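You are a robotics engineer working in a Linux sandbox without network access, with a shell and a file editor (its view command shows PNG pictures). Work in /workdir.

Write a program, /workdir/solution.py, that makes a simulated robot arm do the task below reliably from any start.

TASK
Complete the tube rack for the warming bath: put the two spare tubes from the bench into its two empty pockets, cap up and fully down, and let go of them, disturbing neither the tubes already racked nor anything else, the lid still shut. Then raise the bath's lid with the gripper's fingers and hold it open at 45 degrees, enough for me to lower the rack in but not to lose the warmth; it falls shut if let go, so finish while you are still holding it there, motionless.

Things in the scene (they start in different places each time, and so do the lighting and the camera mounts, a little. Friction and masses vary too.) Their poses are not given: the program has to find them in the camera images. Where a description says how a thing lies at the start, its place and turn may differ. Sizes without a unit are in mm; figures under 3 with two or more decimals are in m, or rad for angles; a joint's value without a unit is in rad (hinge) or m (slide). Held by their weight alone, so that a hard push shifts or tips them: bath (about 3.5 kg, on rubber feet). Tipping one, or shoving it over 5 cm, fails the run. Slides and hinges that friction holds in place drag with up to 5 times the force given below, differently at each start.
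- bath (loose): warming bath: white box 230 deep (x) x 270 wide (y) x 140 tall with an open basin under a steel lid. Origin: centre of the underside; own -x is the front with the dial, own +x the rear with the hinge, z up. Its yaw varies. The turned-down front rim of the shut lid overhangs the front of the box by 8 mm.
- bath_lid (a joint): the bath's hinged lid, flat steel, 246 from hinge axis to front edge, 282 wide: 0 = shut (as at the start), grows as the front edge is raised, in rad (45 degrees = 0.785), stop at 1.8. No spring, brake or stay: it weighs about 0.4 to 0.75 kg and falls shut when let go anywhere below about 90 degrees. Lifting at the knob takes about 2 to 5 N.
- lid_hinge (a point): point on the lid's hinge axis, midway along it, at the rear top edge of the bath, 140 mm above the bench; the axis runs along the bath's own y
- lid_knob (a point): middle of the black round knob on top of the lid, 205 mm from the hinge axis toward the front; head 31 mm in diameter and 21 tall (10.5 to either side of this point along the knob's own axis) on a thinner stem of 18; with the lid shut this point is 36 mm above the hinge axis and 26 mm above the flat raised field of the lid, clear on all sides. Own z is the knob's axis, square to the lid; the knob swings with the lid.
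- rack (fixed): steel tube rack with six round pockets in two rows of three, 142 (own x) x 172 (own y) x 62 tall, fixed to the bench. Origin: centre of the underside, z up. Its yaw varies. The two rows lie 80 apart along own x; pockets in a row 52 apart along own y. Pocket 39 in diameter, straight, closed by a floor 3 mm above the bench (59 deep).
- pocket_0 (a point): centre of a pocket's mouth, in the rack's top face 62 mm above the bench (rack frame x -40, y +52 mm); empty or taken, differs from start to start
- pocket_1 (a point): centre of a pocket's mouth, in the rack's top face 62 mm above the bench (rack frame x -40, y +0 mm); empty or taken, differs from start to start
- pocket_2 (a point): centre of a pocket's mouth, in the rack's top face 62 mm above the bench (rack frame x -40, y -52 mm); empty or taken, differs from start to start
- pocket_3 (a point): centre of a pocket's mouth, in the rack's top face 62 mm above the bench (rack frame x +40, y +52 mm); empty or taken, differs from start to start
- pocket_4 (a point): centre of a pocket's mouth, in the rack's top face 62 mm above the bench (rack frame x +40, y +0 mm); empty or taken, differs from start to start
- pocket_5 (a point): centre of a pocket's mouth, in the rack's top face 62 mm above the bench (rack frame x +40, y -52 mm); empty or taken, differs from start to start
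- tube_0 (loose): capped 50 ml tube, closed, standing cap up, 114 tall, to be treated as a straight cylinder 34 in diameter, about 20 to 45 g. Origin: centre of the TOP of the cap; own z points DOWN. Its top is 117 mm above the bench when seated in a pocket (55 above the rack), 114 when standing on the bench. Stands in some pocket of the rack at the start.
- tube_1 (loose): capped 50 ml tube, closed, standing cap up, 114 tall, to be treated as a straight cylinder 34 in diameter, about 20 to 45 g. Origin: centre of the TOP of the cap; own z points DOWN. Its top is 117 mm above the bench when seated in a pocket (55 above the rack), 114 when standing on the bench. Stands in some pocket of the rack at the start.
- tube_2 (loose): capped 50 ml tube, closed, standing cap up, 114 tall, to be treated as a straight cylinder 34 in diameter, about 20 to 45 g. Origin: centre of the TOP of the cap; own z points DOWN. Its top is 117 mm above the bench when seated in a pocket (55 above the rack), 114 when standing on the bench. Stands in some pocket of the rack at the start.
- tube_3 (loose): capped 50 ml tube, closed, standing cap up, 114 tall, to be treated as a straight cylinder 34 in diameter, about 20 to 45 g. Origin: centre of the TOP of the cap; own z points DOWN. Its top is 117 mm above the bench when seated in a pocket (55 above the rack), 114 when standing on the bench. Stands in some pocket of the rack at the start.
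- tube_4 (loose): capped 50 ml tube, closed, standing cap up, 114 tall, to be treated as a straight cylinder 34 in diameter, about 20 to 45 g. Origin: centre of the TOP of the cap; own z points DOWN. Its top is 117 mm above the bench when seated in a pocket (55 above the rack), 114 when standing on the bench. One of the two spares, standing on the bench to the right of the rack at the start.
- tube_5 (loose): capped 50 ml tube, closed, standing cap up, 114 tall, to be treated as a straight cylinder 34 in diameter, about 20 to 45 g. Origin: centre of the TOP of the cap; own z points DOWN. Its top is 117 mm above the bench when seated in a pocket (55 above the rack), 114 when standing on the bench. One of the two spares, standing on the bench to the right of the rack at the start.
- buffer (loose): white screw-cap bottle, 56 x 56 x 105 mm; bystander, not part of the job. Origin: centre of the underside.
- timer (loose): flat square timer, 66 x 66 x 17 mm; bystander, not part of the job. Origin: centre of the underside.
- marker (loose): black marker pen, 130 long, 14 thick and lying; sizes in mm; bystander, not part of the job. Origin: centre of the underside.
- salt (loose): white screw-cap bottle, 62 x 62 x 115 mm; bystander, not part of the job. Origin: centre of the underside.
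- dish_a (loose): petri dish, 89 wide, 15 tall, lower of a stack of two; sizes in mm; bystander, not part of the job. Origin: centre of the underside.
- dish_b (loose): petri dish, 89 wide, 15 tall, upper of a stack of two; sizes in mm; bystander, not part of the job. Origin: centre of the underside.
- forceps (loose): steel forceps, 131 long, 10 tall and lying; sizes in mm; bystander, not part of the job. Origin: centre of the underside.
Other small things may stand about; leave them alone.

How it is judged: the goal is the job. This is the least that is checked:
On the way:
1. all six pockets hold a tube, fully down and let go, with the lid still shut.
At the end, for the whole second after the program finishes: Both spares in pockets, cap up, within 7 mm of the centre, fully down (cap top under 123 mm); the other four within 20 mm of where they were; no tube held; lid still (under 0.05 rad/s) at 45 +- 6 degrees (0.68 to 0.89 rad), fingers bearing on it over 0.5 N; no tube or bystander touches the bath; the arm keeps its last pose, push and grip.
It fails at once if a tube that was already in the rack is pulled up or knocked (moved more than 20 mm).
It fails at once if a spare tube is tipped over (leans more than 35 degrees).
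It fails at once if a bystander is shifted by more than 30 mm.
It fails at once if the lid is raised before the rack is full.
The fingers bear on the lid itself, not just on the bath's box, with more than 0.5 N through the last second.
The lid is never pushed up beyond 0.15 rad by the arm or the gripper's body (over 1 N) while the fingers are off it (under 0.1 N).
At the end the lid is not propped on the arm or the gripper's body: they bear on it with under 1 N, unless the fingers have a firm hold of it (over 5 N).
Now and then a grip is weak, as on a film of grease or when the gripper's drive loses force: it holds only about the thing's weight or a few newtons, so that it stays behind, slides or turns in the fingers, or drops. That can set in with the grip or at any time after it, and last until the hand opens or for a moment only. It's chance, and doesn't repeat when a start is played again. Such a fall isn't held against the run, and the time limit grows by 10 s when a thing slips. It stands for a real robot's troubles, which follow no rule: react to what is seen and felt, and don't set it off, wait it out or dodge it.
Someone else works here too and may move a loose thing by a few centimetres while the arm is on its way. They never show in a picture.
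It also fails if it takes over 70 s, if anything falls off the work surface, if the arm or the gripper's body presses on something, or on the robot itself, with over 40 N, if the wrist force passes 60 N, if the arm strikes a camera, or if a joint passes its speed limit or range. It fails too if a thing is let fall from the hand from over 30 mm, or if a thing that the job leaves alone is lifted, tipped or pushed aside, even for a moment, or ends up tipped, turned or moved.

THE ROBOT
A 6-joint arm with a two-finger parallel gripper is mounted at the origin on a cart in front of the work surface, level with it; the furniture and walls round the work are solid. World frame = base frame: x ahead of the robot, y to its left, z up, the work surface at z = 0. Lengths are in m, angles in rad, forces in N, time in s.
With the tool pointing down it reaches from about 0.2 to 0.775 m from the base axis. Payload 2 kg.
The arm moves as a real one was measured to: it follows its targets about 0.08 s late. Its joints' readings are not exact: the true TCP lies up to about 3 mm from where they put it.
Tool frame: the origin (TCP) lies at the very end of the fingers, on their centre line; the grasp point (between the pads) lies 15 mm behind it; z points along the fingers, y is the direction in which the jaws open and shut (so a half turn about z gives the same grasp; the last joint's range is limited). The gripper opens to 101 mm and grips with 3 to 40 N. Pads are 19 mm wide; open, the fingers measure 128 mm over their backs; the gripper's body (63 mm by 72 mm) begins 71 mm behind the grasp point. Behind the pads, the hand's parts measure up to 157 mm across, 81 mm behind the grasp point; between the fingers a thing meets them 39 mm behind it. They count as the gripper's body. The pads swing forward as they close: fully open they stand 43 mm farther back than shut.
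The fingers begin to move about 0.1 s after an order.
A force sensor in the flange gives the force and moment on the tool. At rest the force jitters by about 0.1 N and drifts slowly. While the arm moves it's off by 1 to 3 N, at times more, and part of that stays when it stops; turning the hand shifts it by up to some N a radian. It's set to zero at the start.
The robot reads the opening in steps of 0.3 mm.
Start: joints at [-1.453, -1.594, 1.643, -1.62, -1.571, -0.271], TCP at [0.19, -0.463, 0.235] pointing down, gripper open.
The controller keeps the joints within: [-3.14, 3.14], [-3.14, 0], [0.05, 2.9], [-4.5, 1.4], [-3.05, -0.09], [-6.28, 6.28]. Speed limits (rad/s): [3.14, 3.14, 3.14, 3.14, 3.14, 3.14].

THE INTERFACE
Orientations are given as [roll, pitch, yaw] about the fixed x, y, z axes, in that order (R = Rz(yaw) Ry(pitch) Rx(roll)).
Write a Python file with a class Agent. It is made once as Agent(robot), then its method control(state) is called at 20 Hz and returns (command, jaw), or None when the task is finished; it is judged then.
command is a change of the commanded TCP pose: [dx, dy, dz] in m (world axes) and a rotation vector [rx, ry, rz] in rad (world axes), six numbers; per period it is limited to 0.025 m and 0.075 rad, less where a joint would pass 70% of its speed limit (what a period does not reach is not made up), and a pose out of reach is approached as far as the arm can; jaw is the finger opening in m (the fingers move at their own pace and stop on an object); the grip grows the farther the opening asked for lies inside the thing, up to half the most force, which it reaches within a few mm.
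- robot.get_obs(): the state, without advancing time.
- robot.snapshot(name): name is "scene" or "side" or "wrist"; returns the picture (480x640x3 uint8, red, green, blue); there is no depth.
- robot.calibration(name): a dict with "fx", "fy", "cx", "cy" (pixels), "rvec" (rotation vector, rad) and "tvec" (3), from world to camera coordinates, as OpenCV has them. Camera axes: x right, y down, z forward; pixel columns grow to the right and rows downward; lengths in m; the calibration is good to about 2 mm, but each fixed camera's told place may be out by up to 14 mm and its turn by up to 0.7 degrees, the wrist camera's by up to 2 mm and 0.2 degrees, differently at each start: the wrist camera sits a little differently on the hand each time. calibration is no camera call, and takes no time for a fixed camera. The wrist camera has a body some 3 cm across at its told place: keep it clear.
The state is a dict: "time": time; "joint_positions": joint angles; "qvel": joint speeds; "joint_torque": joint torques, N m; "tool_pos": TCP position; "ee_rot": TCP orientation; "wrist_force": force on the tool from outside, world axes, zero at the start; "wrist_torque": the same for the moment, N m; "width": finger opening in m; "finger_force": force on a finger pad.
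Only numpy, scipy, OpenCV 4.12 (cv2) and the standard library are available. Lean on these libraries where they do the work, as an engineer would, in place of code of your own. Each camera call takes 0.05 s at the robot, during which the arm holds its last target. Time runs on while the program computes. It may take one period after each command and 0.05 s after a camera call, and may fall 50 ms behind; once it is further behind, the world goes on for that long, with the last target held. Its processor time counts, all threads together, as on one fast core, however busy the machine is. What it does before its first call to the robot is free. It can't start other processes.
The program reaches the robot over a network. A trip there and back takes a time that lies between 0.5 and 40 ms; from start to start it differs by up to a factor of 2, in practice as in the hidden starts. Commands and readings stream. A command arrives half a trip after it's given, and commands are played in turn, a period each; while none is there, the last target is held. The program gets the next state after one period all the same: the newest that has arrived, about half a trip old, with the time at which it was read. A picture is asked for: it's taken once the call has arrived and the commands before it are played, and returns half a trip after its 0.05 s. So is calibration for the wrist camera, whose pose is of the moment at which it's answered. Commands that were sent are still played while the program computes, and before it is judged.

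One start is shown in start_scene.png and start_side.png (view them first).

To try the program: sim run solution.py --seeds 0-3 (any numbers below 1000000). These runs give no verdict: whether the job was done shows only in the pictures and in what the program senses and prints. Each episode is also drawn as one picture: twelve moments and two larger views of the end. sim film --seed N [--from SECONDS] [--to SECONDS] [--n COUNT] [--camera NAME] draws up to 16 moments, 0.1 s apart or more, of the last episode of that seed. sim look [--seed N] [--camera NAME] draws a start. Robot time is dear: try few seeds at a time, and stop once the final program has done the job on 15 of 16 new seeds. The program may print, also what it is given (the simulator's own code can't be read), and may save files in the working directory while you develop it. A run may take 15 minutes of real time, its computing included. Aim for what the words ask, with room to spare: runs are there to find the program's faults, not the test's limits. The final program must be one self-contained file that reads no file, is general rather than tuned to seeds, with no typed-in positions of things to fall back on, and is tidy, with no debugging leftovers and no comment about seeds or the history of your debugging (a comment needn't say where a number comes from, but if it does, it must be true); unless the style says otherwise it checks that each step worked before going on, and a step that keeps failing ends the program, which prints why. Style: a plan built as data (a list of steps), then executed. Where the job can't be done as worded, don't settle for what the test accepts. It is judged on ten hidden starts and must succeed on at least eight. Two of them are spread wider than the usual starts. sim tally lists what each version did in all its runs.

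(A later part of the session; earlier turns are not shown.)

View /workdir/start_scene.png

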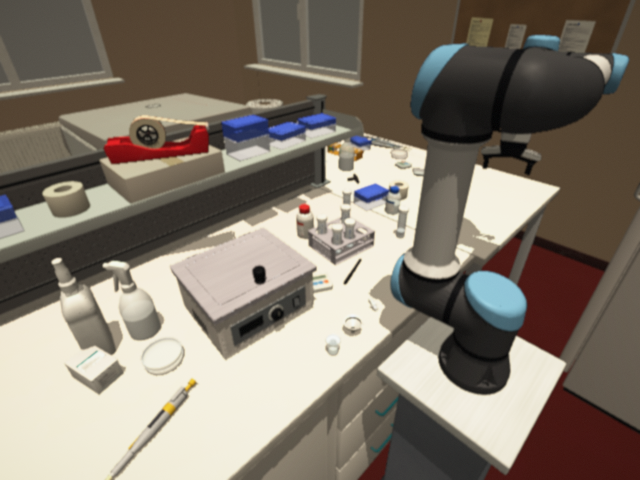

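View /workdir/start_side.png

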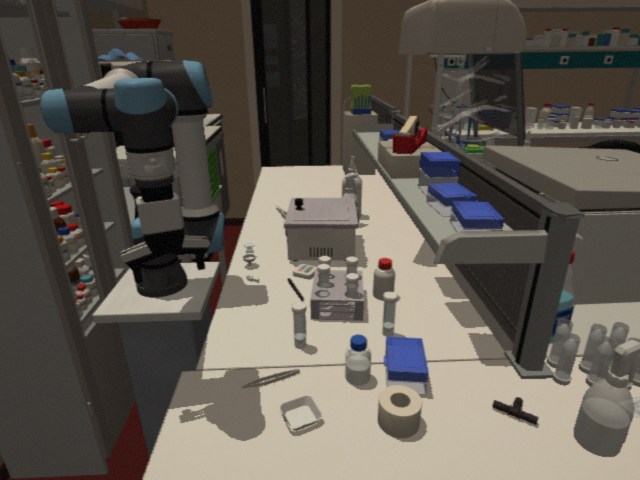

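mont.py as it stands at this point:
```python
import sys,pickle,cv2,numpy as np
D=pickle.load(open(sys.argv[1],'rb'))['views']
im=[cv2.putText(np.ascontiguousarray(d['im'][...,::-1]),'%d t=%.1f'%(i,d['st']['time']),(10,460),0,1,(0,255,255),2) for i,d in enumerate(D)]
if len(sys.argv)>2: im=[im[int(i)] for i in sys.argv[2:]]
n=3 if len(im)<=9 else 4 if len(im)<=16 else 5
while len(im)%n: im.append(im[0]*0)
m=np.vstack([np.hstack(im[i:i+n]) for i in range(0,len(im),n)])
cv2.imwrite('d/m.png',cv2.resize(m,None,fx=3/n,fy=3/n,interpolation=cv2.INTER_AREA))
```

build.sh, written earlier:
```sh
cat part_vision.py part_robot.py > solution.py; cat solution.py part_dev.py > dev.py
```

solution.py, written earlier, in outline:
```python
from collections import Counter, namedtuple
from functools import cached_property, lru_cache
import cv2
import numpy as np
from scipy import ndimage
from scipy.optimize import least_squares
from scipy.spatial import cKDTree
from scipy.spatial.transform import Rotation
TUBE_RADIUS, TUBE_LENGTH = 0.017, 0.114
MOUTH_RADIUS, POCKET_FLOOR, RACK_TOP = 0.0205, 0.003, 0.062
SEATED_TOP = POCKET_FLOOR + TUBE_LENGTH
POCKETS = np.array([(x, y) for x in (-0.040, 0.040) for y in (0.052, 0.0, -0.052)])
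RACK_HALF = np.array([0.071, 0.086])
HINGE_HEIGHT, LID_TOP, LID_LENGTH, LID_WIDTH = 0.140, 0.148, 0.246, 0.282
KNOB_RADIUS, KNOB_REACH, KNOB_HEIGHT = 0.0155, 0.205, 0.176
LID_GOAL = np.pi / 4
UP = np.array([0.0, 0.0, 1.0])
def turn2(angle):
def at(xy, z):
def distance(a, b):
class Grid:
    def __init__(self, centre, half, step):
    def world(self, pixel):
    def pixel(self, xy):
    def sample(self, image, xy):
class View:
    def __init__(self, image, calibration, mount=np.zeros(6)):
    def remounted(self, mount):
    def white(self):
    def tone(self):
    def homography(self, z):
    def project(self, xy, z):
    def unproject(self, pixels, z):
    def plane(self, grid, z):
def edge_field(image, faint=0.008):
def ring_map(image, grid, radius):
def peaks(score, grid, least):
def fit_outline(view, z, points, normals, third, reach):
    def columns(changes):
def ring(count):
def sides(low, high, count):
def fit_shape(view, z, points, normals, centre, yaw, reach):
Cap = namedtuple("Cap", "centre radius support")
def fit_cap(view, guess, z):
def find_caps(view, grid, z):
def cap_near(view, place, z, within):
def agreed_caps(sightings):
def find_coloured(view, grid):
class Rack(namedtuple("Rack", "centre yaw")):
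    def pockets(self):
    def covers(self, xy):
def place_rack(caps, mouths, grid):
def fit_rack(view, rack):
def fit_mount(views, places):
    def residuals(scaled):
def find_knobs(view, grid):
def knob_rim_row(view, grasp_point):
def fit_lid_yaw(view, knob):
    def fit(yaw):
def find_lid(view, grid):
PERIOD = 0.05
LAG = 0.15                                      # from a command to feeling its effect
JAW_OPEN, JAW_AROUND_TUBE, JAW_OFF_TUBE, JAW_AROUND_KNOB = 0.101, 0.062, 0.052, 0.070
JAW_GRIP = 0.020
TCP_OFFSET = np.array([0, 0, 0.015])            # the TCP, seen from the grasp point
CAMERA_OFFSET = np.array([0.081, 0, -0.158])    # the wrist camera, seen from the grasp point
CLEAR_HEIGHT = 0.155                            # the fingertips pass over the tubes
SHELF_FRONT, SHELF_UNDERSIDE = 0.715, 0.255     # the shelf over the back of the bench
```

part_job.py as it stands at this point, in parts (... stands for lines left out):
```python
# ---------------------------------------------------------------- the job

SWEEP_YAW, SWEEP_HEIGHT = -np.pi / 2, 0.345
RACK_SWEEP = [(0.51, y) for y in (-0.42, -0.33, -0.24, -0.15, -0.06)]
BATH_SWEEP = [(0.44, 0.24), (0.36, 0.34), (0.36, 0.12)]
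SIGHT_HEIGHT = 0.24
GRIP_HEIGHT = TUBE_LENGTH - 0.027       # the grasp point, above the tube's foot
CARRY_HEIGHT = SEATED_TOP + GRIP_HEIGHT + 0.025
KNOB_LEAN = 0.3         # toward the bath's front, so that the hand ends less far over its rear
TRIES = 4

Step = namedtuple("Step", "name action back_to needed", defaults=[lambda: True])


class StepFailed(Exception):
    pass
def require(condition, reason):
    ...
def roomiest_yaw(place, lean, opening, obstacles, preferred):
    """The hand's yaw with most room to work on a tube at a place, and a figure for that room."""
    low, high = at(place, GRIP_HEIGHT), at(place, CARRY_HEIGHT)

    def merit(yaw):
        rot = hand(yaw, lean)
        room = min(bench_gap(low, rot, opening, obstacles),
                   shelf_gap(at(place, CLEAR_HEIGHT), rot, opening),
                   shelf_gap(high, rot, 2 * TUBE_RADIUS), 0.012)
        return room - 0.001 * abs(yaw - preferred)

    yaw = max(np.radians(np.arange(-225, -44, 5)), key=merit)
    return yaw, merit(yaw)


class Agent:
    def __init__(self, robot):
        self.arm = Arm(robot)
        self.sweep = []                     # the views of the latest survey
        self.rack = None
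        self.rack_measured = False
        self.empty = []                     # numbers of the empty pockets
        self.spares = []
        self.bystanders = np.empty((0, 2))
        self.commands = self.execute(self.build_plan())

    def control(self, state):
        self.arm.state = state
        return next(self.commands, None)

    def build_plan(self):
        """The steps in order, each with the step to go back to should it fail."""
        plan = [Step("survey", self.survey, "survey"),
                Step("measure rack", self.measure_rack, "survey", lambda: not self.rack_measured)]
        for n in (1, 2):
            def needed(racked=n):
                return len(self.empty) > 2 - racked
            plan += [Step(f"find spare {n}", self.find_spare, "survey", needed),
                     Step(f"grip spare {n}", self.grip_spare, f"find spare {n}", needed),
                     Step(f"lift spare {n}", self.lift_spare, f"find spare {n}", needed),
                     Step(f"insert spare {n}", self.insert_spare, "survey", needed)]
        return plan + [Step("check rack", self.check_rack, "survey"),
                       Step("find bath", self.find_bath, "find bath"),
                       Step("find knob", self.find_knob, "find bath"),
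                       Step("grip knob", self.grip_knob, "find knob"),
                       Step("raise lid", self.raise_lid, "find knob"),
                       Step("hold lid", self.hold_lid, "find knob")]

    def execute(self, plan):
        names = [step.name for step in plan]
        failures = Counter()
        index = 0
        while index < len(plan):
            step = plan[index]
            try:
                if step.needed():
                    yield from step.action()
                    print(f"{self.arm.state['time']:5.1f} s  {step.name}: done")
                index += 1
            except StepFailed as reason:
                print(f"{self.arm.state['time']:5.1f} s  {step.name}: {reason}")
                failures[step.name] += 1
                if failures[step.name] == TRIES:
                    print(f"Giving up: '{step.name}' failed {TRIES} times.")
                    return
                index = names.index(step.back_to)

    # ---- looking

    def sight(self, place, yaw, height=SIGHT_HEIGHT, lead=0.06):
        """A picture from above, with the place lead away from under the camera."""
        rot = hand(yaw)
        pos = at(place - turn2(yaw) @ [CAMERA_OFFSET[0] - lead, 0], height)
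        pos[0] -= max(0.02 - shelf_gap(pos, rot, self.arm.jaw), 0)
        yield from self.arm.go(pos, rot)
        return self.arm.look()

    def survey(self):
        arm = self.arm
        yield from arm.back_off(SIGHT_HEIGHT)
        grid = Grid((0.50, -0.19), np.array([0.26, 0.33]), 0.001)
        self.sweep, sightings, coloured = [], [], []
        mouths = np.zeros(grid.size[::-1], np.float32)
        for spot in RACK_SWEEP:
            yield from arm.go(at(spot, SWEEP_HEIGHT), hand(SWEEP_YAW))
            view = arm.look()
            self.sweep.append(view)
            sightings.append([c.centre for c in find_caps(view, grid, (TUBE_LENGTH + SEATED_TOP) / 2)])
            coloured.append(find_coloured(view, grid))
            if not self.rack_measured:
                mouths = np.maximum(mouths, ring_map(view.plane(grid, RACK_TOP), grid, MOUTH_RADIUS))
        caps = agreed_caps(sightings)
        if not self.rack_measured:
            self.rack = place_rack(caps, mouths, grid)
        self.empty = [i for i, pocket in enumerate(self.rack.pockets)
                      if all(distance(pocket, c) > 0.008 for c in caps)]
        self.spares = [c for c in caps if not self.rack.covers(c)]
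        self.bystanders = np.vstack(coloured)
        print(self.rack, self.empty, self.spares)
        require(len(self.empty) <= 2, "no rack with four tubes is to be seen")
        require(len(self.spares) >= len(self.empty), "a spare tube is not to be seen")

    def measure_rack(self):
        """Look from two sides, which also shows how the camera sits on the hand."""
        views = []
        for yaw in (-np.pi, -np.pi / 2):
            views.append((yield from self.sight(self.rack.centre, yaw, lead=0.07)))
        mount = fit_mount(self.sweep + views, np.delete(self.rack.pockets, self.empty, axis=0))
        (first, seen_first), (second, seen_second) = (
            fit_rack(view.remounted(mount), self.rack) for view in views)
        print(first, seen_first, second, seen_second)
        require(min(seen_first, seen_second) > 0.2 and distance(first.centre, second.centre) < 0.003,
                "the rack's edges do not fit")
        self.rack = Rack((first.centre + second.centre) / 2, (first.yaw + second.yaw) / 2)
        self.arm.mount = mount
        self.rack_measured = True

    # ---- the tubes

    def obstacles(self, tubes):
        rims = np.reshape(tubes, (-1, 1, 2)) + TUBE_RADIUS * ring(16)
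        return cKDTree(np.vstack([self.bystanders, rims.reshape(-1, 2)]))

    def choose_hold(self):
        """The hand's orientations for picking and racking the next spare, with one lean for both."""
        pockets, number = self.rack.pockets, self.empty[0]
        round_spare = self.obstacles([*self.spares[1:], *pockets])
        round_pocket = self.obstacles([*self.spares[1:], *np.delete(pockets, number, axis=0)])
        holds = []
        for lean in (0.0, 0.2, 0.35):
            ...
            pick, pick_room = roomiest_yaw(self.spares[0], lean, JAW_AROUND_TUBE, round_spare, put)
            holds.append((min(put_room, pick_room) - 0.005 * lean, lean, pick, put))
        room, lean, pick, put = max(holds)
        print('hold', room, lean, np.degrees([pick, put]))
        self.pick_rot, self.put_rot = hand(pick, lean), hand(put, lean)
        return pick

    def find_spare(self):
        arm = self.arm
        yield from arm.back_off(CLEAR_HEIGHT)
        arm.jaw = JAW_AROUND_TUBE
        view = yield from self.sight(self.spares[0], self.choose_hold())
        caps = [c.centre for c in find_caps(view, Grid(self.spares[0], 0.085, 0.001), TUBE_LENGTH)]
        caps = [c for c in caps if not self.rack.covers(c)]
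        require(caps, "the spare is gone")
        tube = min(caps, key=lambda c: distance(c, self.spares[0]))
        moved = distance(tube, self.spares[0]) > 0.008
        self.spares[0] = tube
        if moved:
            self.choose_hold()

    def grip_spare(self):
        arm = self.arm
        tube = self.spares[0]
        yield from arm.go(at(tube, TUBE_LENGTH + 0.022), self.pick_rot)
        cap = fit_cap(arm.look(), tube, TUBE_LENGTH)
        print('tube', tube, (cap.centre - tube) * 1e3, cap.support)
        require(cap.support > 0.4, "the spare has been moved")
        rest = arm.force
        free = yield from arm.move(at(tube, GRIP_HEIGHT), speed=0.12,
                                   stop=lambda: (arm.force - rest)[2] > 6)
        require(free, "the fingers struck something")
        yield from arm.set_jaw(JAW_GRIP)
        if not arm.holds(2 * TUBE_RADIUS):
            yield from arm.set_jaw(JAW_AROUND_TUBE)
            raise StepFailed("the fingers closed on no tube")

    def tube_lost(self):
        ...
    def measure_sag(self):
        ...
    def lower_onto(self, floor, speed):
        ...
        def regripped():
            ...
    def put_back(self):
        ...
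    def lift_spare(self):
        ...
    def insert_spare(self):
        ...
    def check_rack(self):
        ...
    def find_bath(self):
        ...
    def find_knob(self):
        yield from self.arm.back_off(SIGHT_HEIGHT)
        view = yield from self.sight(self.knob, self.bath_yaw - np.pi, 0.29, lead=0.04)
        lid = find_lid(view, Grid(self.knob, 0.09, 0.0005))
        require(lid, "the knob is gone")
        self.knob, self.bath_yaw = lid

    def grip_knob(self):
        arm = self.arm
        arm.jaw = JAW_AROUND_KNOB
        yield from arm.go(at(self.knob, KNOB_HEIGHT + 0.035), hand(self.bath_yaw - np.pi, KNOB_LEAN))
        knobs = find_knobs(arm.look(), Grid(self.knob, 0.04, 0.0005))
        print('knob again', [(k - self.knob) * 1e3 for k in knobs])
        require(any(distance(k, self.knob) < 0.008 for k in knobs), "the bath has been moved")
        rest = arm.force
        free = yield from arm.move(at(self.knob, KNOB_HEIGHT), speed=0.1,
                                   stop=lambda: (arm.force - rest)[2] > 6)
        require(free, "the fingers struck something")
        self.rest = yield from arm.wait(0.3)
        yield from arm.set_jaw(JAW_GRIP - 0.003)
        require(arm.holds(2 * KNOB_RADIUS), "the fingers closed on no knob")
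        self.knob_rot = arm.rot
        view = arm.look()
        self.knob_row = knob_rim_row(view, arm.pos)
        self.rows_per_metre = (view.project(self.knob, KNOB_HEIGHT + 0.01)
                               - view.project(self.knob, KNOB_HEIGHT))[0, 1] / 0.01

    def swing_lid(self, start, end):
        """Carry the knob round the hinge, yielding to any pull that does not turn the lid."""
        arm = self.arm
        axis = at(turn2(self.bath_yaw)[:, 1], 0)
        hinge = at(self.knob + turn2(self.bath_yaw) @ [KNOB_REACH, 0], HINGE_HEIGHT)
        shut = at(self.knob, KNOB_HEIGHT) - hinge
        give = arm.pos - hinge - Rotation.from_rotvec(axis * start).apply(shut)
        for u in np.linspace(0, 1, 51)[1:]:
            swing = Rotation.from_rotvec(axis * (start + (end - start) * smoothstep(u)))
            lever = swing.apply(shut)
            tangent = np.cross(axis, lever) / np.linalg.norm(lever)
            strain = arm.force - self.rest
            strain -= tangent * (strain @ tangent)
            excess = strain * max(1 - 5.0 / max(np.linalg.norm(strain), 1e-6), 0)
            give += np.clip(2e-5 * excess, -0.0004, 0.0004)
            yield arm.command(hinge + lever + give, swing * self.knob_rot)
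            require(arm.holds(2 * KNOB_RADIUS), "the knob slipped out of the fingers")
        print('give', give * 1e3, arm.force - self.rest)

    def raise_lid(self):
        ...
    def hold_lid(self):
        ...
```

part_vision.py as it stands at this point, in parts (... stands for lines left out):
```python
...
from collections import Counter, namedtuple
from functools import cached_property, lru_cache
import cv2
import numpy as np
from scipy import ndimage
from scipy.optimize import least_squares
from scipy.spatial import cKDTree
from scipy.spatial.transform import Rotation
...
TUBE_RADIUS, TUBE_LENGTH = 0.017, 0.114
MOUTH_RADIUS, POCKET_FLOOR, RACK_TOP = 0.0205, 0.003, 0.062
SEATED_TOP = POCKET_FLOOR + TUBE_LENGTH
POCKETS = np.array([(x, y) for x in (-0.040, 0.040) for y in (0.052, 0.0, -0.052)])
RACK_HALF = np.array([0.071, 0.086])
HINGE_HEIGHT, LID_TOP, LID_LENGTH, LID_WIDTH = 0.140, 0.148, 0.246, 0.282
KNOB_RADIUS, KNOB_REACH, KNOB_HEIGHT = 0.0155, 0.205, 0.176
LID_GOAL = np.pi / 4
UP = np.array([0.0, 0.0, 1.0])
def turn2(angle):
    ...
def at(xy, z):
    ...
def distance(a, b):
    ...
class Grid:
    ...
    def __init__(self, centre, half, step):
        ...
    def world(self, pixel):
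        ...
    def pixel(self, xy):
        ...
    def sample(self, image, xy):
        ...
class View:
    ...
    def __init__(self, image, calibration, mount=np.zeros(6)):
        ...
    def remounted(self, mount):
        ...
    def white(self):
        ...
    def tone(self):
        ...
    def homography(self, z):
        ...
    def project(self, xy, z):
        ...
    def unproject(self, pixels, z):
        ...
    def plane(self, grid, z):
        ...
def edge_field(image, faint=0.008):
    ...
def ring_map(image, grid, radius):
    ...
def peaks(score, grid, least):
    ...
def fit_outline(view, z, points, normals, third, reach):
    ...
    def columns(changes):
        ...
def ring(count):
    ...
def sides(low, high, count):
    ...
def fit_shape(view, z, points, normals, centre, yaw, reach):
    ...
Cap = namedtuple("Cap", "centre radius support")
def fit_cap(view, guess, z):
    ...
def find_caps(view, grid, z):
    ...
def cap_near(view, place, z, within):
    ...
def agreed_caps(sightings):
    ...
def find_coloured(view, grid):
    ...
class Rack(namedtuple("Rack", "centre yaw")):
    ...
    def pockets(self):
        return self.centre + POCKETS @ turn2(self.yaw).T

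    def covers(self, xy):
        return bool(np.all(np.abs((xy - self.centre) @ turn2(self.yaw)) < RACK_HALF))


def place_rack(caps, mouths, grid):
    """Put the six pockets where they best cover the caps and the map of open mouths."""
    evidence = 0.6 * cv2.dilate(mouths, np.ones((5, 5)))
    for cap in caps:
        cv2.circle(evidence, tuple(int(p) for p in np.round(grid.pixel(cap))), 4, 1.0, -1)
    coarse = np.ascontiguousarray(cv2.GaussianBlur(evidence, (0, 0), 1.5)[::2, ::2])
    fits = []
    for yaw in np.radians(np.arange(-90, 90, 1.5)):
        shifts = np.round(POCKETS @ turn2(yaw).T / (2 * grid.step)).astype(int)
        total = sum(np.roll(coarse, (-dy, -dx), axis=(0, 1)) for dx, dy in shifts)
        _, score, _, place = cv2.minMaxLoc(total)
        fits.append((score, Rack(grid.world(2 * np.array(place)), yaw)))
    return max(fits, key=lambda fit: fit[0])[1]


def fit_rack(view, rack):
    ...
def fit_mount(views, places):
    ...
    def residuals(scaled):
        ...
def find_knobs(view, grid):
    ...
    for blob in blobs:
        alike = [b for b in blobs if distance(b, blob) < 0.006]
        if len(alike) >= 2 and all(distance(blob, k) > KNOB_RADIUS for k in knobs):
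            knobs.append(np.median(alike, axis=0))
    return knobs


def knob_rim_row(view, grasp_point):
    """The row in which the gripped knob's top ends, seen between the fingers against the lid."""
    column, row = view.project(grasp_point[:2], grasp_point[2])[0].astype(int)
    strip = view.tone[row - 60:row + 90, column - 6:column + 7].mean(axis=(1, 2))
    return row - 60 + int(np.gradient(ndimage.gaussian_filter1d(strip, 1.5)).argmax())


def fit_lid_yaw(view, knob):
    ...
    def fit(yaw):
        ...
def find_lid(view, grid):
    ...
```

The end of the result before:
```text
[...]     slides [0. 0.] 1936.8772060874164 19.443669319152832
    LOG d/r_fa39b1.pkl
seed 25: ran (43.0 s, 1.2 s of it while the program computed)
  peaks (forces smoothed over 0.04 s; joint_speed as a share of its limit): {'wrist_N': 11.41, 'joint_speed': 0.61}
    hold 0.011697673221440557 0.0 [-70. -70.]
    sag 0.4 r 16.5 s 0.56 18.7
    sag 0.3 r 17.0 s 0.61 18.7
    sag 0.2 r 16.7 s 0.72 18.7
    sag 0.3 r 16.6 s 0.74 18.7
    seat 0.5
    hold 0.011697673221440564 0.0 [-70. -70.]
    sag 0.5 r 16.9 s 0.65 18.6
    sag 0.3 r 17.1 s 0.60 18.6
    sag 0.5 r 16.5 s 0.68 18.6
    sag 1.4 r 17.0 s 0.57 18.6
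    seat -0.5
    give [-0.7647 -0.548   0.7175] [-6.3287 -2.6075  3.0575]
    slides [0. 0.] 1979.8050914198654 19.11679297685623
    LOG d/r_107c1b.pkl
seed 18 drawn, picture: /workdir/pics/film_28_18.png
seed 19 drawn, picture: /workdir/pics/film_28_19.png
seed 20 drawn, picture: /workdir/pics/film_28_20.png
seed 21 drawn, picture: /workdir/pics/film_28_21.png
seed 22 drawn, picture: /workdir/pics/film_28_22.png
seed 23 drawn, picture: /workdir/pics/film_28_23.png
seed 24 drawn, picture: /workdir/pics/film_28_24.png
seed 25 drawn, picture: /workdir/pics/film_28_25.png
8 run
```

```bash
cd /workdir; grep -A4 'seed 22: ran' d/o2.txt; python3 mont.py d/r_29ba4e.pkl 0 1 2 3 4; cat > v6.py <<'E'
from solution import *
import pickle,time,sys
np.set_printoptions(precision=1,suppress=True)
g=Grid((0.50, -0.19), np.array([0.26, 0.33]), 0.001)
for d in pickle.load(open('d/r_%s.pkl'%sys.argv[1],'rb'))['views'][:5]:
    v=View(d['im'],d['c']); C=find_caps(v,g,.1155)
    print(' '.join('(%.1f %.1f r%.1f s%.2f)'%(*(c.centre*1e3),c.radius*1e3,c.support) for c in sorted(C,key=lambda c:c.centre[1])))
E
python3 v6.py 29ba4e
```

View /workdir/d/m.png

```text
seed 22: ran (23.69 s, 2.77 s of it while the program computed)
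  peaks (forces smoothed over 0.04 s; joint_speed as a share of its limit): {'wrist_N': 1.47, 'joint_speed': 0.39}
  printed:
    Rack(centre=array([ 0.622, -0.054]), yaw=np.float64(-0.07853981633974483)) [2, 3, 4] [array([ 0.4578, -0.3413]), array([ 0.485 , -0.2167])]
      5.3 s  survey: no rack with four tubes is to be seen
(310.1 -493.6 r17.4 s0.56) (457.7 -342.2 r16.4 s0.83) (484.8 -218.4 r16.3 s0.72)
(458.3 -342.1 r17.8 s0.83) (484.7 -217.9 r16.4 s0.68) (568.4 -140.0 r17.1 s0.93) (657.2 -107.4 r16.9 s0.81)
(457.8 -341.3 r16.5 s0.78) (484.3 -217.4 r16.8 s0.82) (568.3 -129.0 r17.2 s0.82) (657.1 -107.6 r16.8 s0.81) (642.1 -90.0 r16.8 s0.68) (581.4 -48.5 r16.9 s0.97) (586.5 3.4 r16.9 s0.71)
(485.0 -216.7 r16.3 s1.00) (568.3 -118.0 r17.7 s0.97) (657.2 -108.1 r16.7 s0.97) (642.2 -79.2 r17.4 s0.81) (581.6 -48.9 r16.7 s0.90) (586.5 3.2 r16.8 s0.90)
(638.8 -113.2 r17.8 s0.60) (657.5 -108.5 r16.7 s0.99) (642.2 -68.0 r17.6 s0.90) (581.5 -49.3 r16.7 s0.92) (647.3 -22.6 r17.8 s0.58) (666.2 -5.0 r16.5 s0.96) (586.3 2.3 r16.4 s0.96)
```

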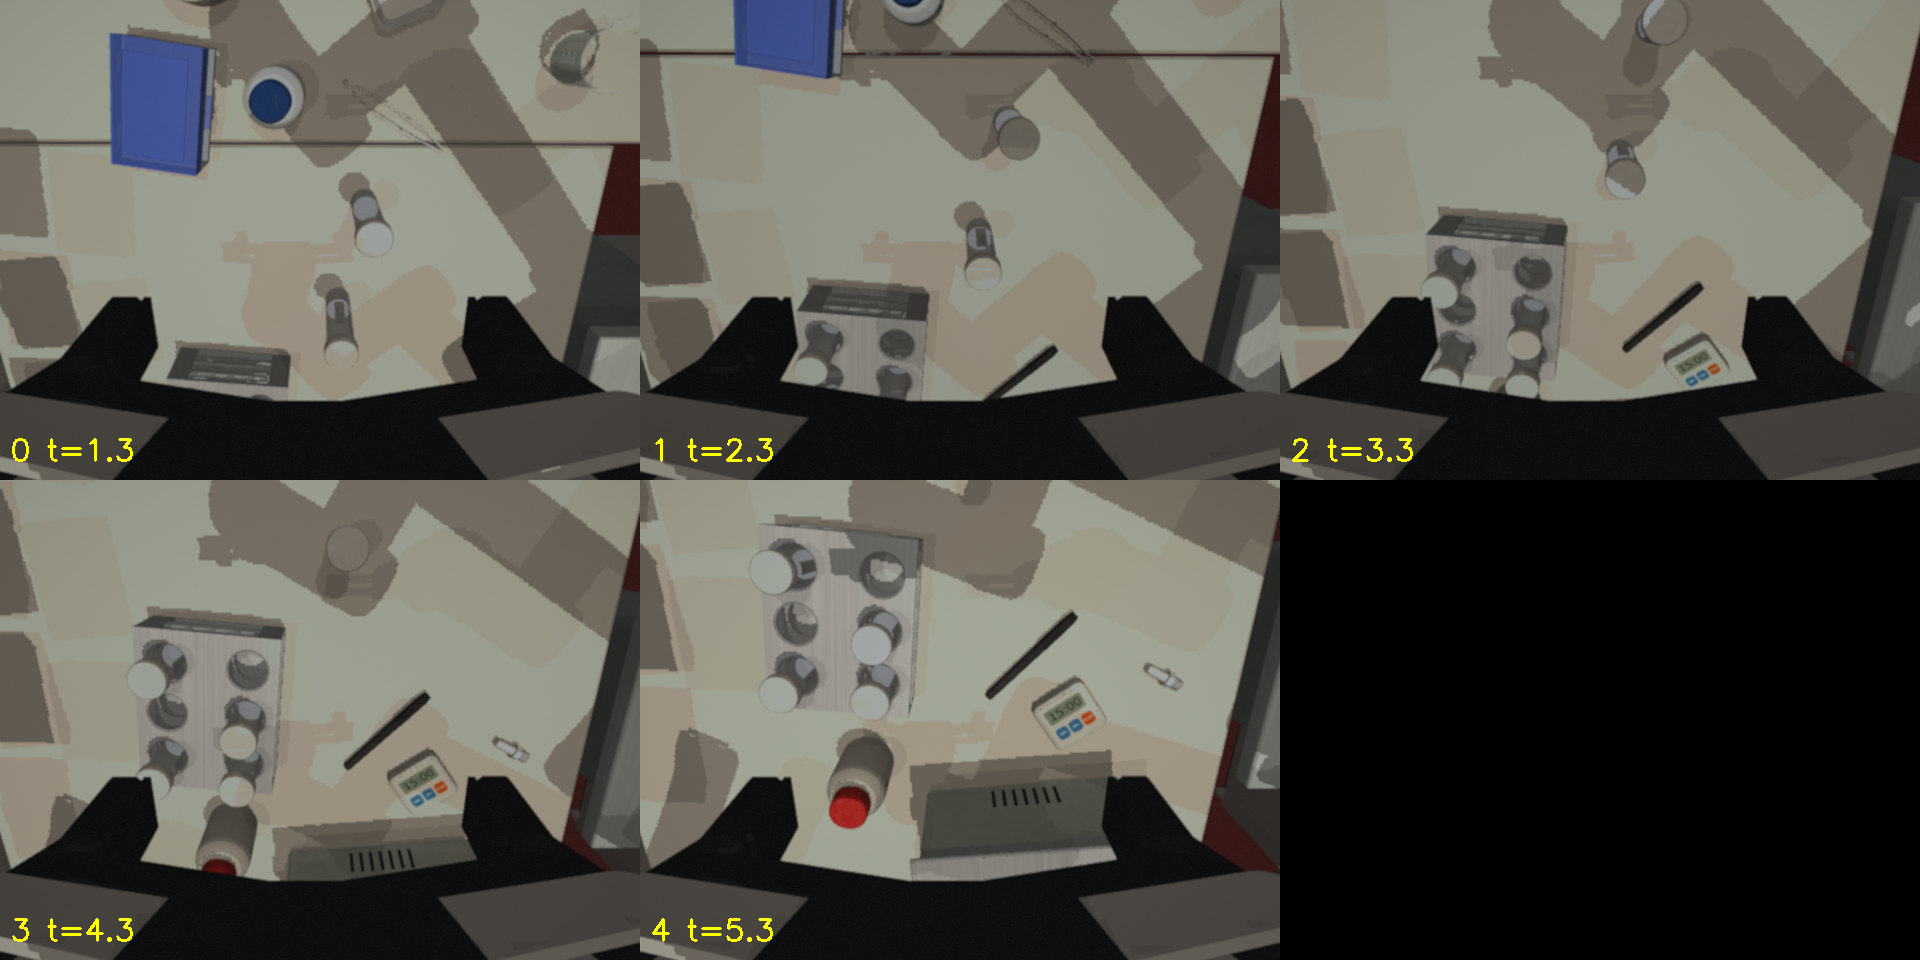

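```bash
cd /workdir; python3 - <<'E'
import pickle,glob,numpy as np
np.set_printoptions(precision=2,suppress=True)
for f in glob.glob('d/r_*.pkl'):
    S=pickle.load(open(f,'rb'))['st']
    if S[-1]['width']<.035:
        q=np.array([s['joint_positions'] for s in S]); print(f,S[-1]['tool_pos'],q[-1],'q3',q[:,2].min().round(2),q[:,2].max().round(2),'q5',q[:,4].min().round(2),q[:,4].max().round(2),'q6',q[:,5].max().round(2))
s=open('part_job.py').read()
a=s.index('    def survey(self)'); b=s.index('    # ---- the tubes')
s=s[:a]+'''    def survey(self):
        """Sweep over the bench until all six tubes are accounted for."""
        arm = self.arm
        yield from arm.back_off(SIGHT_HEIGHT)
        self.sweep, sightings = [], []
        for spot in RACK_SWEEP:
            yield from arm.go(at(spot, SWEEP_HEIGHT), hand(-np.pi / 2))
            view = arm.look()
            self.sweep.append(view)
            sightings.append([c.centre for c in find_caps(view, BENCH, (TUBE_LENGTH + SEATED_TOP) / 2)])
            self.caps = agreed_caps(sightings)
            if len(self.caps) >= len(POCKETS):
                if not self.rack_measured:
                    self.rack = place_rack(self.caps, self.sweep, BENCH)
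                if self.take_stock():
                    return
        raise StepFailed("the six tubes are not all to be seen upright")

    def take_stock(self):
        """Sort the caps into racked ones and spares; True if that adds up."""
        self.empty = [i for i, pocket in enumerate(self.rack.pockets)
                      if all(distance(pocket, c) > 0.008 for c in self.caps)]
        self.spares = [c for c in self.caps if not self.rack.covers(c)]
        print(self.rack, self.empty, self.spares)
        return len(self.empty) <= min(len(self.spares), 2)

    def measure_rack(self):
        """Look from two sides, which also shows how the camera sits on the hand."""
        views = []
        for yaw in (-np.pi, -np.pi / 2):
            views.append((yield from self.sight(self.rack.centre, yaw, lead=0.07)))
        mount = fit_mount(self.sweep + views, np.delete(self.rack.pockets, self.empty, axis=0))
        views = [view.remounted(mount) for view in views]
        # Four caps in a square leave open at which end of the rows the empty pockets are.
        pitch = self.rack.pockets[0] - self.rack.pockets[1]
        guesses = [Rack(self.rack.centre + k * pitch, self.rack.yaw) for k in (-1, 0, 1)]
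        fits = [[fit_rack(view, guess) for view in views] for guess in guesses]
        print([[round(f[1], 2) for f in pair] for pair in fits])
        (first, seen_first), (second, seen_second) = max(fits, key=lambda f: f[0][1] + f[1][1])
        require(min(seen_first, seen_second) > 0.2 and distance(first.centre, second.centre) < 0.003,
                "the rack's edges do not fit")
        self.rack = Rack((first.centre + second.centre) / 2, (first.yaw + second.yaw) / 2)
        require(self.take_stock(), "the caps do not sit in the rack's pockets")
        self.bystanders = np.vstack([find_coloured(view, BENCH) for view in self.sweep + views])
        self.arm.mount = mount
        self.rack_measured = True

'''+s[b:]
s=s.replace('''SWEEP_YAW, SWEEP_HEIGHT = -np.pi / 2, 0.345
RACK_SWEEP = [(0.51, y) for y in (-0.42, -0.33, -0.24, -0.15, -0.06)]
''','''BENCH = Grid((0.50, -0.19), np.array([0.26, 0.35]), 0.001)      # searched for rack and tubes
SWEEP_HEIGHT = 0.345
RACK_SWEEP = [*((0.51, y) for y in (-0.42, -0.33, -0.24, -0.15, -0.06, 0.03)),
              (0.58, -0.08), (0.58, -0.22), (0.56, -0.36), (0.46, -0.46), (0.42, -0.30)]
''')
s=s.replace('''        self.rack = None
''','''        self.caps = []                      # the caps seen in them
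        self.rack = None
''')
a=s.index('    def find_spare(self)'); b=s.index('    def grip_spare')
s=s[:a]+'''    def find_spare(self):
        """Take a close look at the next spare, which may have been moved since the survey."""
        arm = self.arm
        require(self.spares, "no spare is left")
        yield from arm.back_off(CLEAR_HEIGHT)
        arm.jaw = JAW_AROUND_TUBE
        expected = self.spares[0]
        view = yield from self.sight(expected, self.choose_hold())
        seen = [c.centre for c in find_caps(view, Grid(expected, 0.085, 0.001), TUBE_LENGTH)
                if not self.rack.covers(c.centre)]
        require(seen, "the spare is gone")
        seen.sort(key=lambda c: distance(c, expected))
        self.spares = seen + [s for s in self.spares[1:] if all(distance(s, c) > 0.045 for c in seen)]
        if distance(seen[0], expected) > 0.008:
            self.choose_hold()

'''+s[b:]
open('part_job.py','w').write(s)
s=open('part_vision.py').read()
s=s.replace('''def place_rack(caps, mouths, grid):
    """Put the six pockets where they best cover the caps and the map of open mouths."""
''','''def place_rack(caps, views, grid):
    """Put the six pockets where they best cover the caps and the open mouths in the views."""
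    mouths = np.max([ring_map(view.plane(grid, RACK_TOP), grid, MOUTH_RADIUS) for view in views], axis=0)
''')
open('part_vision.py','w').write(s)
E
sh build.sh; cat > v7.py <<'E'
from solution import *
import pickle,glob
np.set_printoptions(precision=3,suppress=True)
for f in sorted(glob.glob('d/r_*.pkl')):
    L=pickle.load(open(f,'rb'))['views']
    if 'mount' not in L[0]: continue
    V=[View(d['im'],d['c']) for d in L]; S=[]
    for i in range(5):
        S.append([c.centre for c in find_caps(V[i],BENCH,.1155)]); caps=agreed_caps(S)
        if len(caps)>=6: break
    else: print(f,'needs more'); continue
    r=place_rack(caps,V[:i+1],BENCH); e=[k for k,p in enumerate(r.pockets) if all(distance(p,c)>.008 for c in caps)]
    j=next(k for k,d in enumerate(L) if d['pos'][2]<.3)
    m=fit_mount(V[:i+1]+V[j:j+2],np.delete(r.pockets,e,axis=0)); vs=[v.remounted(m) for v in V[j:j+2]]
    p=r.pockets[0]-r.pockets[1]
    F=[[fit_rack(v,Rack(r.centre+k*p,r.yaw)) for v in vs] for k in (-1,0,1)]
    ref=fit_rack(V[j].remounted(L[-1]['mount']),r)[0]
    # circles other than true spares in the close looks
    extra=[len([c for c in find_caps(View(d['im'],d['c'],d['mount']),Grid(d['pos'][:2],.1,.001),.114) if not r.covers(c.centre) and min(distance(c.centre,q) for q in caps)>.04]) for d in L if abs(d['pos'][2]-.24)<1e-3]
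    print(f,i+1,len(caps),e,[round(a[1]+b[1],2) for a,b in F],(F[1][0][0].centre-ref.centre)*1e3,extra)
E
python3 v7.py
```

```text
d/r_33cb51.pkl [0.51 0.25 0.3 ] [ 0.16 -0.98  0.66 -0.78 -1.47  3.33] q3 0.66 2.05 q5 -1.68 -1.47 q6 3.51
d/r_651e7a.pkl [0.49 0.25 0.3 ] [ 0.1  -1.13  0.9  -0.9  -1.37  3.54] q3 0.87 1.99 q5 -1.78 -1.37 q6 3.92
d/r_d7c6ed.pkl [0.47 0.26 0.3 ] [ 0.13 -1.16  0.94 -0.91 -1.37  3.53] q3 0.87 2.04 q5 -1.78 -1.37 q6 3.91
d/r_fa39b1.pkl [0.44 0.27 0.3 ] [ 0.24 -1.13  0.9  -0.85 -1.51  3.26] q3 0.87 2.17 q5 -1.65 -1.51 q6 3.4
d/r_d5f7e2.pkl [0.52 0.25 0.3 ] [ 0.12 -1.    0.7  -0.81 -1.41  3.46] q3 0.7 1.98 q5 -1.75 -1.41 q6 3.75
d/r_107c1b.pkl [0.48 0.29 0.3 ] [ 0.2  -1.06  0.79 -0.84 -1.42  3.43] q3 0.79 2.03 q5 -1.74 -1.42 q6 3.71
d/r_534bf1.pkl [0.46 0.21 0.3 ] [-0.02 -1.29  1.13 -0.98 -1.33  3.62] q3 0.87 2.02 q5 -1.82 -1.33 q6 4.11
d/r_eab305.pkl [0.51 0.27 0.3 ] [ 0.2  -0.94  0.6  -0.75 -1.49  3.29] q3 0.6 2.05 q5 -1.66 -1.49 q6 3.43
d/r_18331d.pkl [0.49 0.22 0.3 ] [ 0.2  -1.04  0.75 -0.8  -1.63  3.02] q3 0.75 2.18 q5 -1.63 -1.22 q6 3.37
d/r_2ca841.pkl [0.53 0.19 0.3 ] [ 0.18 -0.97  0.64 -0.77 -1.7   2.89] q3 0.64 2.13 q5 -1.7 -1.42 q6 3.37
d/r_eac354.pkl [0.52 0.29 0.3 ] [ 0.25 -0.84  0.42 -0.67 -1.52  3.24] q3 0.42 2.03 q5 -1.63 -1.52 q6 3.37
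d/r_357368.pkl [0.56 0.28 0.3 ] [ 0.14 -0.85  0.45 -0.72 -1.38  3.52] q3 0.45 1.85 q5 -1.77 -1.38 q6 3.84
d/r_3a7c4c.pkl [0.49 0.28 0.3 ] [ 0.14 -1.1   0.85 -0.89 -1.35  3.58] q3 0.85 1.94 q5 -1.79 -1.35 q6 3.97
d/r_1b308e.pkl [0.47 0.23 0.3 ] [ 0.05 -1.23  1.05 -0.95 -1.36  3.56] q3 0.87 2.1 q5 -1.8 -1.36 q6 3.99
d/r_1d8290.pkl [0.5  0.29 0.3 ] [ 0.17 -1.05  0.78 -0.85 -1.37  3.53] q3 0.78 1.97 q5 -1.78 -1.37 q6 3.89
d/r_e35842.pkl [0.48 0.21 0.3 ] [-0.   -1.24  1.06 -0.96 -1.33  3.62] q3 0.87 2.03 q5 -1.81 -1.33 q6 4.07
d/r_e1a7fc.pkl [0.47 0.17 0.3 ] [-0.1  -1.33  1.18 -1.01 -1.31  3.68] q3 0.87 2.0 q5 -1.84 -1.31 q6 4.21
d/r_107c1b.pkl 3 6 [3, 4] [0.44, 0.96, 0.55] [-0.086  0.03 ] [0, 0, 0, 0]
d/r_18331d.pkl 5 6 [0, 5] [0.5, 1.0, 0.58] [0. 0.] [0, 0, 0, 0]
d/r_1b308e.pkl 5 6 [0, 2] [0.49, 0.8, 0.45] [0. 0.] [0, 0, 0, 0]
d/r_1d8290.pkl 4 6 [1, 2] [0.59, 1.11, 0.51] [0.008 0.061] [0, 0, 0, 0]
d/r_29ba4e.pkl needs more
d/r_2ca841.pkl 3 6 [4, 5] [0.64, 1.16, 0.57] [-0.007  0.099] [0, 0, 0, 0, 0]
d/r_33cb51.pkl 4 6 [1, 5] [0.64, 1.02, 0.6] [-0.055  0.033] [0, 0, 0, 0]
d/r_357368.pkl 3 6 [1, 4] [0.57, 0.94, 0.63] [0.003 0.042] [0, 0, 0, 0, 0]
d/r_3a7c4c.pkl 4 6 [0, 5] [0.53, 1.0, 0.64] [-0.05   0.056] [0, 0, 0, 0]
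d/r_534bf1.pkl 4 6 [2, 4] [0.52, 0.89, 0.49] [ 0.052 -0.072] [0, 0, 0, 0]
d/r_5f11e3.pkl 5 6 [2, 4] [0.55, 0.93, 0.53] [0. 0.] [0, 0, 0, 0, 0]
d/r_651e7a.pkl 3 6 [2, 4] [0.59, 0.94, 0.53] [0.031 0.029] [0, 0, 0, 0]
d/r_d5f7e2.pkl 4 6 [1, 5] [0.52, 0.93, 0.49] [-0.106  0.025] [0, 0, 0, 0]
d/r_d7c6ed.pkl needs more
d/r_e1a7fc.pkl 3 6 [3, 4] [0.51, 1.13, 0.67] [ 0.051 -0.043] [0, 0, 0, 0]
d/r_e35842.pkl 3 6 [0, 5] [0.61, 1.08, 0.53] [-0.026 -0.04 ] [0, 0, 0, 0]
d/r_eab305.pkl 4 6 [1, 3] [0.57, 1.06, 0.56] [-0.02   0.034] [0, 0, 0, 0]
d/r_eac354.pkl 4 6 [0, 2] [0.54, 1.0, 0.49] [0.007 0.031] [0, 0, 0, 0]
d/r_fa39b1.pkl 4 6 [0, 5] [0.5, 0.94, 0.51] [-0.07  -0.025] [0, 0, 0, 0]
```

```bash
cd /workdir; python3 - <<'E'
s=open('part_job.py').read()
s=s.replace('''KNOB_LEAN = 0.3         # toward the bath's front, so that the hand ends less far over its rear
''','')
a=s.index('    def grip_knob'); b=s.index('        rest = arm.force\n        free = yield from arm.move(at(self.knob')
s=s[:a]+'''    @property
    def hinge(self):
        return at(self.knob + turn2(self.bath_yaw) @ [KNOB_REACH, 0], HINGE_HEIGHT)

    def grip_knob(self):
        arm = self.arm
        arm.jaw = JAW_AROUND_KNOB
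        # The hand turns with the lid; for a far bath it starts leaning more, to end within reach.
        lean = np.interp(np.linalg.norm(self.hinge[:2]), [0.64, 0.76], [0.3, 0.65])
        yield from arm.go(at(self.knob, KNOB_HEIGHT + 0.035), hand(self.bath_yaw - np.pi, lean))
        require(knob_support(arm.look(), self.knob, self.bath_yaw) > 0.5, "the bath has been moved")
'''+s[b:]
s=s.replace('''        hinge = at(self.knob + turn2(self.bath_yaw) @ [KNOB_REACH, 0], HINGE_HEIGHT)
        shut''','''        hinge = self.hinge
        shut''')
open('part_job.py','w').write(s)
s=open('part_vision.py').read()
s=s.replace('''def knob_rim_row''','''def knob_support(view, knob, yaw):
    """How much of the rear rim of the knob's top is seen where it is expected."""
    rays = ring(72)[ring(72) @ turn2(yaw)[:, 0] > 0.2]
    rim = knob + KNOB_RADIUS * rays
    out = fit_outline(view, KNOB_HEIGHT + 0.008, rim, rays, np.ones(len(rays)), 0.004)
    print('knob', out)
    return out[1]


def knob_rim_row''')
open('part_vision.py','w').write(s)
E
sh build.sh; cat > v8.py <<'E'
from solution import *
import pickle,glob,io,contextlib
np.set_printoptions(precision=4,suppress=True)
for f in sorted(glob.glob('d/r_*.pkl')):
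    for d in pickle.load(open(f,'rb'))['views']:
        if abs(d['pos'][2]-.211)<1e-4:
            v=View(d['im'],d['c'],d['mount']); y=d['st']['ee_rot'][2]+np.pi
            knob_support(v,d['pos'][:2],y)
            with contextlib.redirect_stdout(io.StringIO()): o=[round(knob_support(v,d['pos'][:2]+k*r,y),2) for k in (.015,.03) for r in ring(6)]
            print('    ',o)
E
python3 v8.py
cat dev.py > inj.py; cat >> inj.py <<'E'

_A2 = Agent
class Agent(_A2):
    def insert_spare(s):
        true = s.rack
        if len(s.empty) == 2: s.rack = Rack(true.centre + [-0.002, 0.0037], true.yaw)
        yield from super().insert_spare()
        s.rack = true
    def raise_lid(s):
        s.n = getattr(s, 'n', 0) + 1
        for i, (c, j) in enumerate(super().raise_lid()):
            if s.n == 1 and 25 <= i < 30: j = 0.036
            yield c, j
    def hold_lid(s):
        if s.n == 2: s.knob_row += 14
        yield from super().hold_lid()
E
```

```text
knob (array([ 0.0005,  0.0002, -0.0014]), 1.0)
     [0.19, 0.06, 0.09, 0.12, 0.16, 0.22, 0.34, 0.25, 0.31, 0.09, 0.28, 0.12]
knob (array([-0.0003,  0.0007, -0.0014]), 1.0)
     [0.19, 0.23, 0.16, 0.13, 0.13, 0.23, 0.19, 0.19, 0.29, 0.29, 0.32, 0.26]
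knob (array([-0.0001, -0.0004, -0.0013]), 1.0)
     [0.19, 0.29, 0.1, 0.06, 0.26, 0.23, 0.19, 0.26, 0.26, 0.1, 0.23, 0.13]
knob (array([ 0.0004, -0.    , -0.0013]), 1.0)
     [0.13, 0.26, 0.13, 0.19, 0.26, 0.23, 0.19, 0.16, 0.29, 0.23, 0.19, 0.13]
knob (array([ 0.0001,  0.0006, -0.0012]), 1.0)
     [0.23, 0.32, 0.16, 0.03, 0.0, 0.13, 0.19, 0.1, 0.23, 0.16, 0.26, 0.16]
knob (array([ 0.    ,  0.0001, -0.0011]), 1.0)
     [0.22, 0.25, 0.16, 0.25, 0.12, 0.19, 0.22, 0.19, 0.16, 0.09, 0.19, 0.12]
knob (array([ 0.0006,  0.0001, -0.0012]), 1.0)
     [0.19, 0.16, 0.06, 0.09, 0.19, 0.25, 0.19, 0.38, 0.28, 0.19, 0.28, 0.34]
knob (array([ 0.0007,  0.0001, -0.0013]), 1.0)
     [0.03, 0.29, 0.16, 0.23, 0.23, 0.0, 0.16, 0.26, 0.23, 0.19, 0.19, 0.1]
knob (array([ 0.0005, -0.    , -0.0013]), 1.0)
     [0.06, 0.19, 0.06, 0.16, 0.25, 0.0, 0.22, 0.19, 0.16, 0.25, 0.22, 0.16]
knob (array([ 0.0005, -0.0001, -0.0013]), 1.0)
     [0.23, 0.06, 0.1, 0.13, 0.19, 0.26, 0.16, 0.23, 0.29, 0.26, 0.23, 0.23]
knob (array([-0.    , -0.0004, -0.0011]), 1.0)
     [0.0, 0.03, 0.06, 0.16, 0.19, 0.0, 0.16, 0.03, 0.25, 0.16, 0.25, 0.0]
knob (array([ 0.0003,  0.    , -0.0011]), 1.0)
     [0.12, 0.19, 0.19, 0.22, 0.12, 0.19, 0.16, 0.25, 0.34, 0.16, 0.25, 0.19]
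knob (array([ 0.0005,  0.0001, -0.001 ]), 1.0)
     [0.26, 0.16, 0.03, 0.03, 0.1, 0.23, 0.26, 0.23, 0.16, 0.35, 0.19, 0.23]
knob (array([ 0.0008, -0.    , -0.0013]), 1.0)
     [0.13, 0.16, 0.06, 0.03, 0.16, 0.13, 0.19, 0.1, 0.29, 0.29, 0.16, 0.19]
knob (array([ 0.0003, -0.0003, -0.0012]), 1.0)
     [0.0, 0.16, 0.09, 0.06, 0.06, 0.06, 0.22, 0.16, 0.34, 0.19, 0.25, 0.12]
knob (array([-0.0001,  0.0003, -0.0013]), 1.0)
     [0.19, 0.19, 0.16, 0.12, 0.16, 0.0, 0.22, 0.22, 0.16, 0.12, 0.53, 0.22]
knob (array([ 0.0003,  0.0003, -0.0014]), 1.0)
     [0.23, 0.23, 0.1, 0.1, 0.13, 0.23, 0.19, 0.26, 0.29, 0.23, 0.45, 0.26]
```

```bash
cd /workdir; sed -i 's/self.bath_yaw) > 0.5,/self.bath_yaw) > 0.65,/' part_job.py; sh build.sh; sed -i 's/self.bath_yaw) > 0.5,/self.bath_yaw) > 0.65,/' inj.py; sim run inj.py --seeds 10 | cut -c1-200;  sim run dev.py --seeds 22 | cut -c1-200
```

```text
seed 10: ran (70.14 s, 1.2 s of it while the program computed)
  peaks (forces smoothed over 0.04 s; joint_speed as a share of its limit): {'wrist_N': 17.61, 'joint_speed': 0.69}
  printed:
    Rack(centre=array([ 0.582, -0.078]), yaw=np.float64(-0.2617993877991494)) [0, 2] [array([ 0.4504, -0.2783]), array([ 0.5848, -0.2603])]
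      4.2 s  survey: done
    [[0.26, 0.29], [0.53, 0.5], [0.25, 0.27]]
    Rack(centre=array([ 0.5798, -0.0802]), yaw=np.float64(-0.2742240121078861)) [0, 2] [array([ 0.4504, -0.2783]), array([ 0.5848, -0.2603])]
      8.8 s  measure rack: done
    hold 0.011727623594078432 0.0 [-110. -110.]
     10.2 s  find spare 1: done
    tube [ 0.4477 -0.28  ] [-0.1719  0.0818] 0.8194444444444444
     12.3 s  grip spare 1: done
    sag -0.6 r 17.3 s 0.62 18.5
    WEAK at 13.68 z=214 ff=7.7
    sag -0.0 r 16.5 s 0.61 2.4
    sag 6.0 r 16.8 s 0.67 2.4
    seat 0.5
     16.6 s  lift spare 1: the tube slips in the fingers
    hold 0.011727623594078432 0.0 [-110. -110.]
     17.8 s  find spare 1: done
    tube [ 0.4474 -0.2799] [-0.07   0.011] 0.8333333333333334
     20.0 s  grip spare 1: done
    sag -0.6 r 17.3 s 0.65 18.3
    sag -0.1 r 16.5 s 0.62 18.3
     21.4 s  lift spare 1: done
    sag -0.0 r 16.9 s 0.57 18.3
    blocked [ 0.5533 -0.0156  0.1495] [-3.0427  0.1843 16.7835]
    blocked [ 0.5563 -0.0156  0.1495] [-4.4296 -0.072  17.0885]
    blocked [ 0.5548 -0.013   0.1495] [-5.6243  0.0677 20.8149]
    blocked [ 0.5518 -0.013   0.1495] [-4.8247  0.589  20.5626]
    blocked [ 0.5503 -0.0156  0.1495] [-3.6854  0.8378 20.1148]
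    blocked [ 0.5518 -0.0182  0.1495] [-1.8664  1.9716 14.6088]
    sag 0.1 r 16.5 s 0.68 18.3
    seat 0.5
     32.8 s  insert spare 1: done
    hold 0.011727623594078432 0.0 [-110. -110.]
     34.3 s  find spare 2: done
    tube [ 0.5828 -0.2624] [0.0398 0.6005] 0.9583333333333334
     36.5 s  grip spare 2: done
    sag -0.4 r 16.6 s 0.62 18.5
    sag -0.2 r 16.6 s 0.64 18.5
     37.9 s  lift spare 2: done
    sag -0.4 r 16.6 s 0.62 18.5
    sag -0.3 r 17.0 s 0.58 18.5
    seat -5.0
     43.3 s  insert spare 2: done
    [array([-0.4,  0.3]), array([ 0. , -0.1]), array([ 0.2, -0.2]), array([1.1, 0.8]), array([-0.4,  0.4]), array([-0.5,  0.7])]
     44.7 s  check rack: done
     46.5 s  find bath: done
     47.6 s  find knob: done
    knob (array([ 0.0021,  0.0005, -0.002 ]), 0.9375)
     50.2 s  grip knob: done
    WEAK at 51.71 z=241 ff=0.0
     51.8 s  raise lid: the knob slipped out of the fingers
     52.3 s  find knob: done
    knob (array([ 0.0022,  0.0006, -0.002 ]), 0.9375)
     54.9 s  grip knob: done
    give [-0.2723  0.0085  0.3167] [-6.5019  0.7393  3.1402]
     57.5 s  raise lid: done
    slides [6.0664 6.0664] 2307.7945269099528 19.273131787776947
    give [-0.2353  0.06    0.4045] [ 5.0305  1.6572 -4.5236]
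     61.5 s  hold lid: the knob slips in the fingers
     62.8 s  find knob: done
    knob (array([ 0.0022,  0.0006, -0.0021]), 0.9375)
     65.3 s  grip knob: done
    give [-0.0487 -0.0442  0.0754] [-6.6601 -2.8952  2.097 ]
     67.9 s  raise lid: done
    LOG d/r_b8fa30.pkl
    slides [0. 0.] 2297.6982313614258 19.284436404705048
     68.7 s  hold lid: done
    LOG d/r_0ec953.pkl
seed 10 drawn, picture: /workdir/pics/film_29_10.png
1 run
seed 22: ran (45.41 s, 1.52 s of it while the program computed)
  peaks (forces smoothed over 0.04 s; joint_speed as a share of its limit): {'wrist_N': 10.4, 'joint_speed': 0.59}
  printed:
    Rack(centre=array([ 0.622, -0.054]), yaw=np.float64(-0.07853981633974483)) [2, 4] [array([ 0.4578, -0.3412]), array([ 0.485 , -0.2167])]
      6.1 s  survey: done
    [[0.33, 0.26], [0.55, 0.43], [0.27, 0.28]]
    Rack(centre=array([ 0.6223, -0.0547]), yaw=np.float64(-0.09082348626184689)) [2, 4] [array([ 0.4578, -0.3412]), array([ 0.485 , -0.2167])]
     10.7 s  measure rack: done
    hold 0.01189699657113963 0.0 [-90. -90.]
     12.7 s  find spare 1: done
    tube [ 0.4573 -0.3419] [ 0.1268 -0.2139] 0.9583333333333334
     14.8 s  grip spare 1: done
    sag 0.7 r 16.6 s 0.65 18.4
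    sag 0.7 r 16.5 s 0.69 18.4
     16.2 s  lift spare 1: done
    sag 0.5 r 16.6 s 0.65 18.4
    sag -0.1 r 17.0 s 0.50 18.4
    seat 0.5
     21.9 s  insert spare 1: done
    hold 0.008160545000407726 0.35 [-105. -105.]
     23.2 s  find spare 2: done
    tube [ 0.4847 -0.2174] [0.0112 0.7798] 0.9027777777777778
     25.4 s  grip spare 2: done
    sag -0.3 r 16.5 s 0.71 18.3
    sag -0.3 r 16.5 s 0.69 18.3
     26.8 s  lift spare 2: done
    sag -0.2 r 16.5 s 0.64 18.3
    sag -0.2 r 16.4 s 0.71 18.3
    seat 1.0
     32.2 s  insert spare 2: done
    [array([-0.5, -0.2]), array([-0.7, -0.1]), array([ 0.3, -1. ]), array([-0.2,  0.2]), array([-0.3, -0.5]), array([-0.3,  0.2])]
     33.9 s  check rack: done
     37.0 s  find bath: done
     38.1 s  find knob: done
    knob (array([ 0.0002,  0.0006, -0.0014]), 1.0)
     40.6 s  grip knob: done
    give [-0.6502  0.6516  0.6628] [-5.5756  3.6597  3.1771]
     43.2 s  raise lid: done
    slides [0. 0.] 1960.5443044513322 19.274751842021942
     44.0 s  hold lid: done
    LOG d/r_3c0016.pkl
seed 22 drawn, picture: /workdir/pics/film_30_22.png
1 run
```

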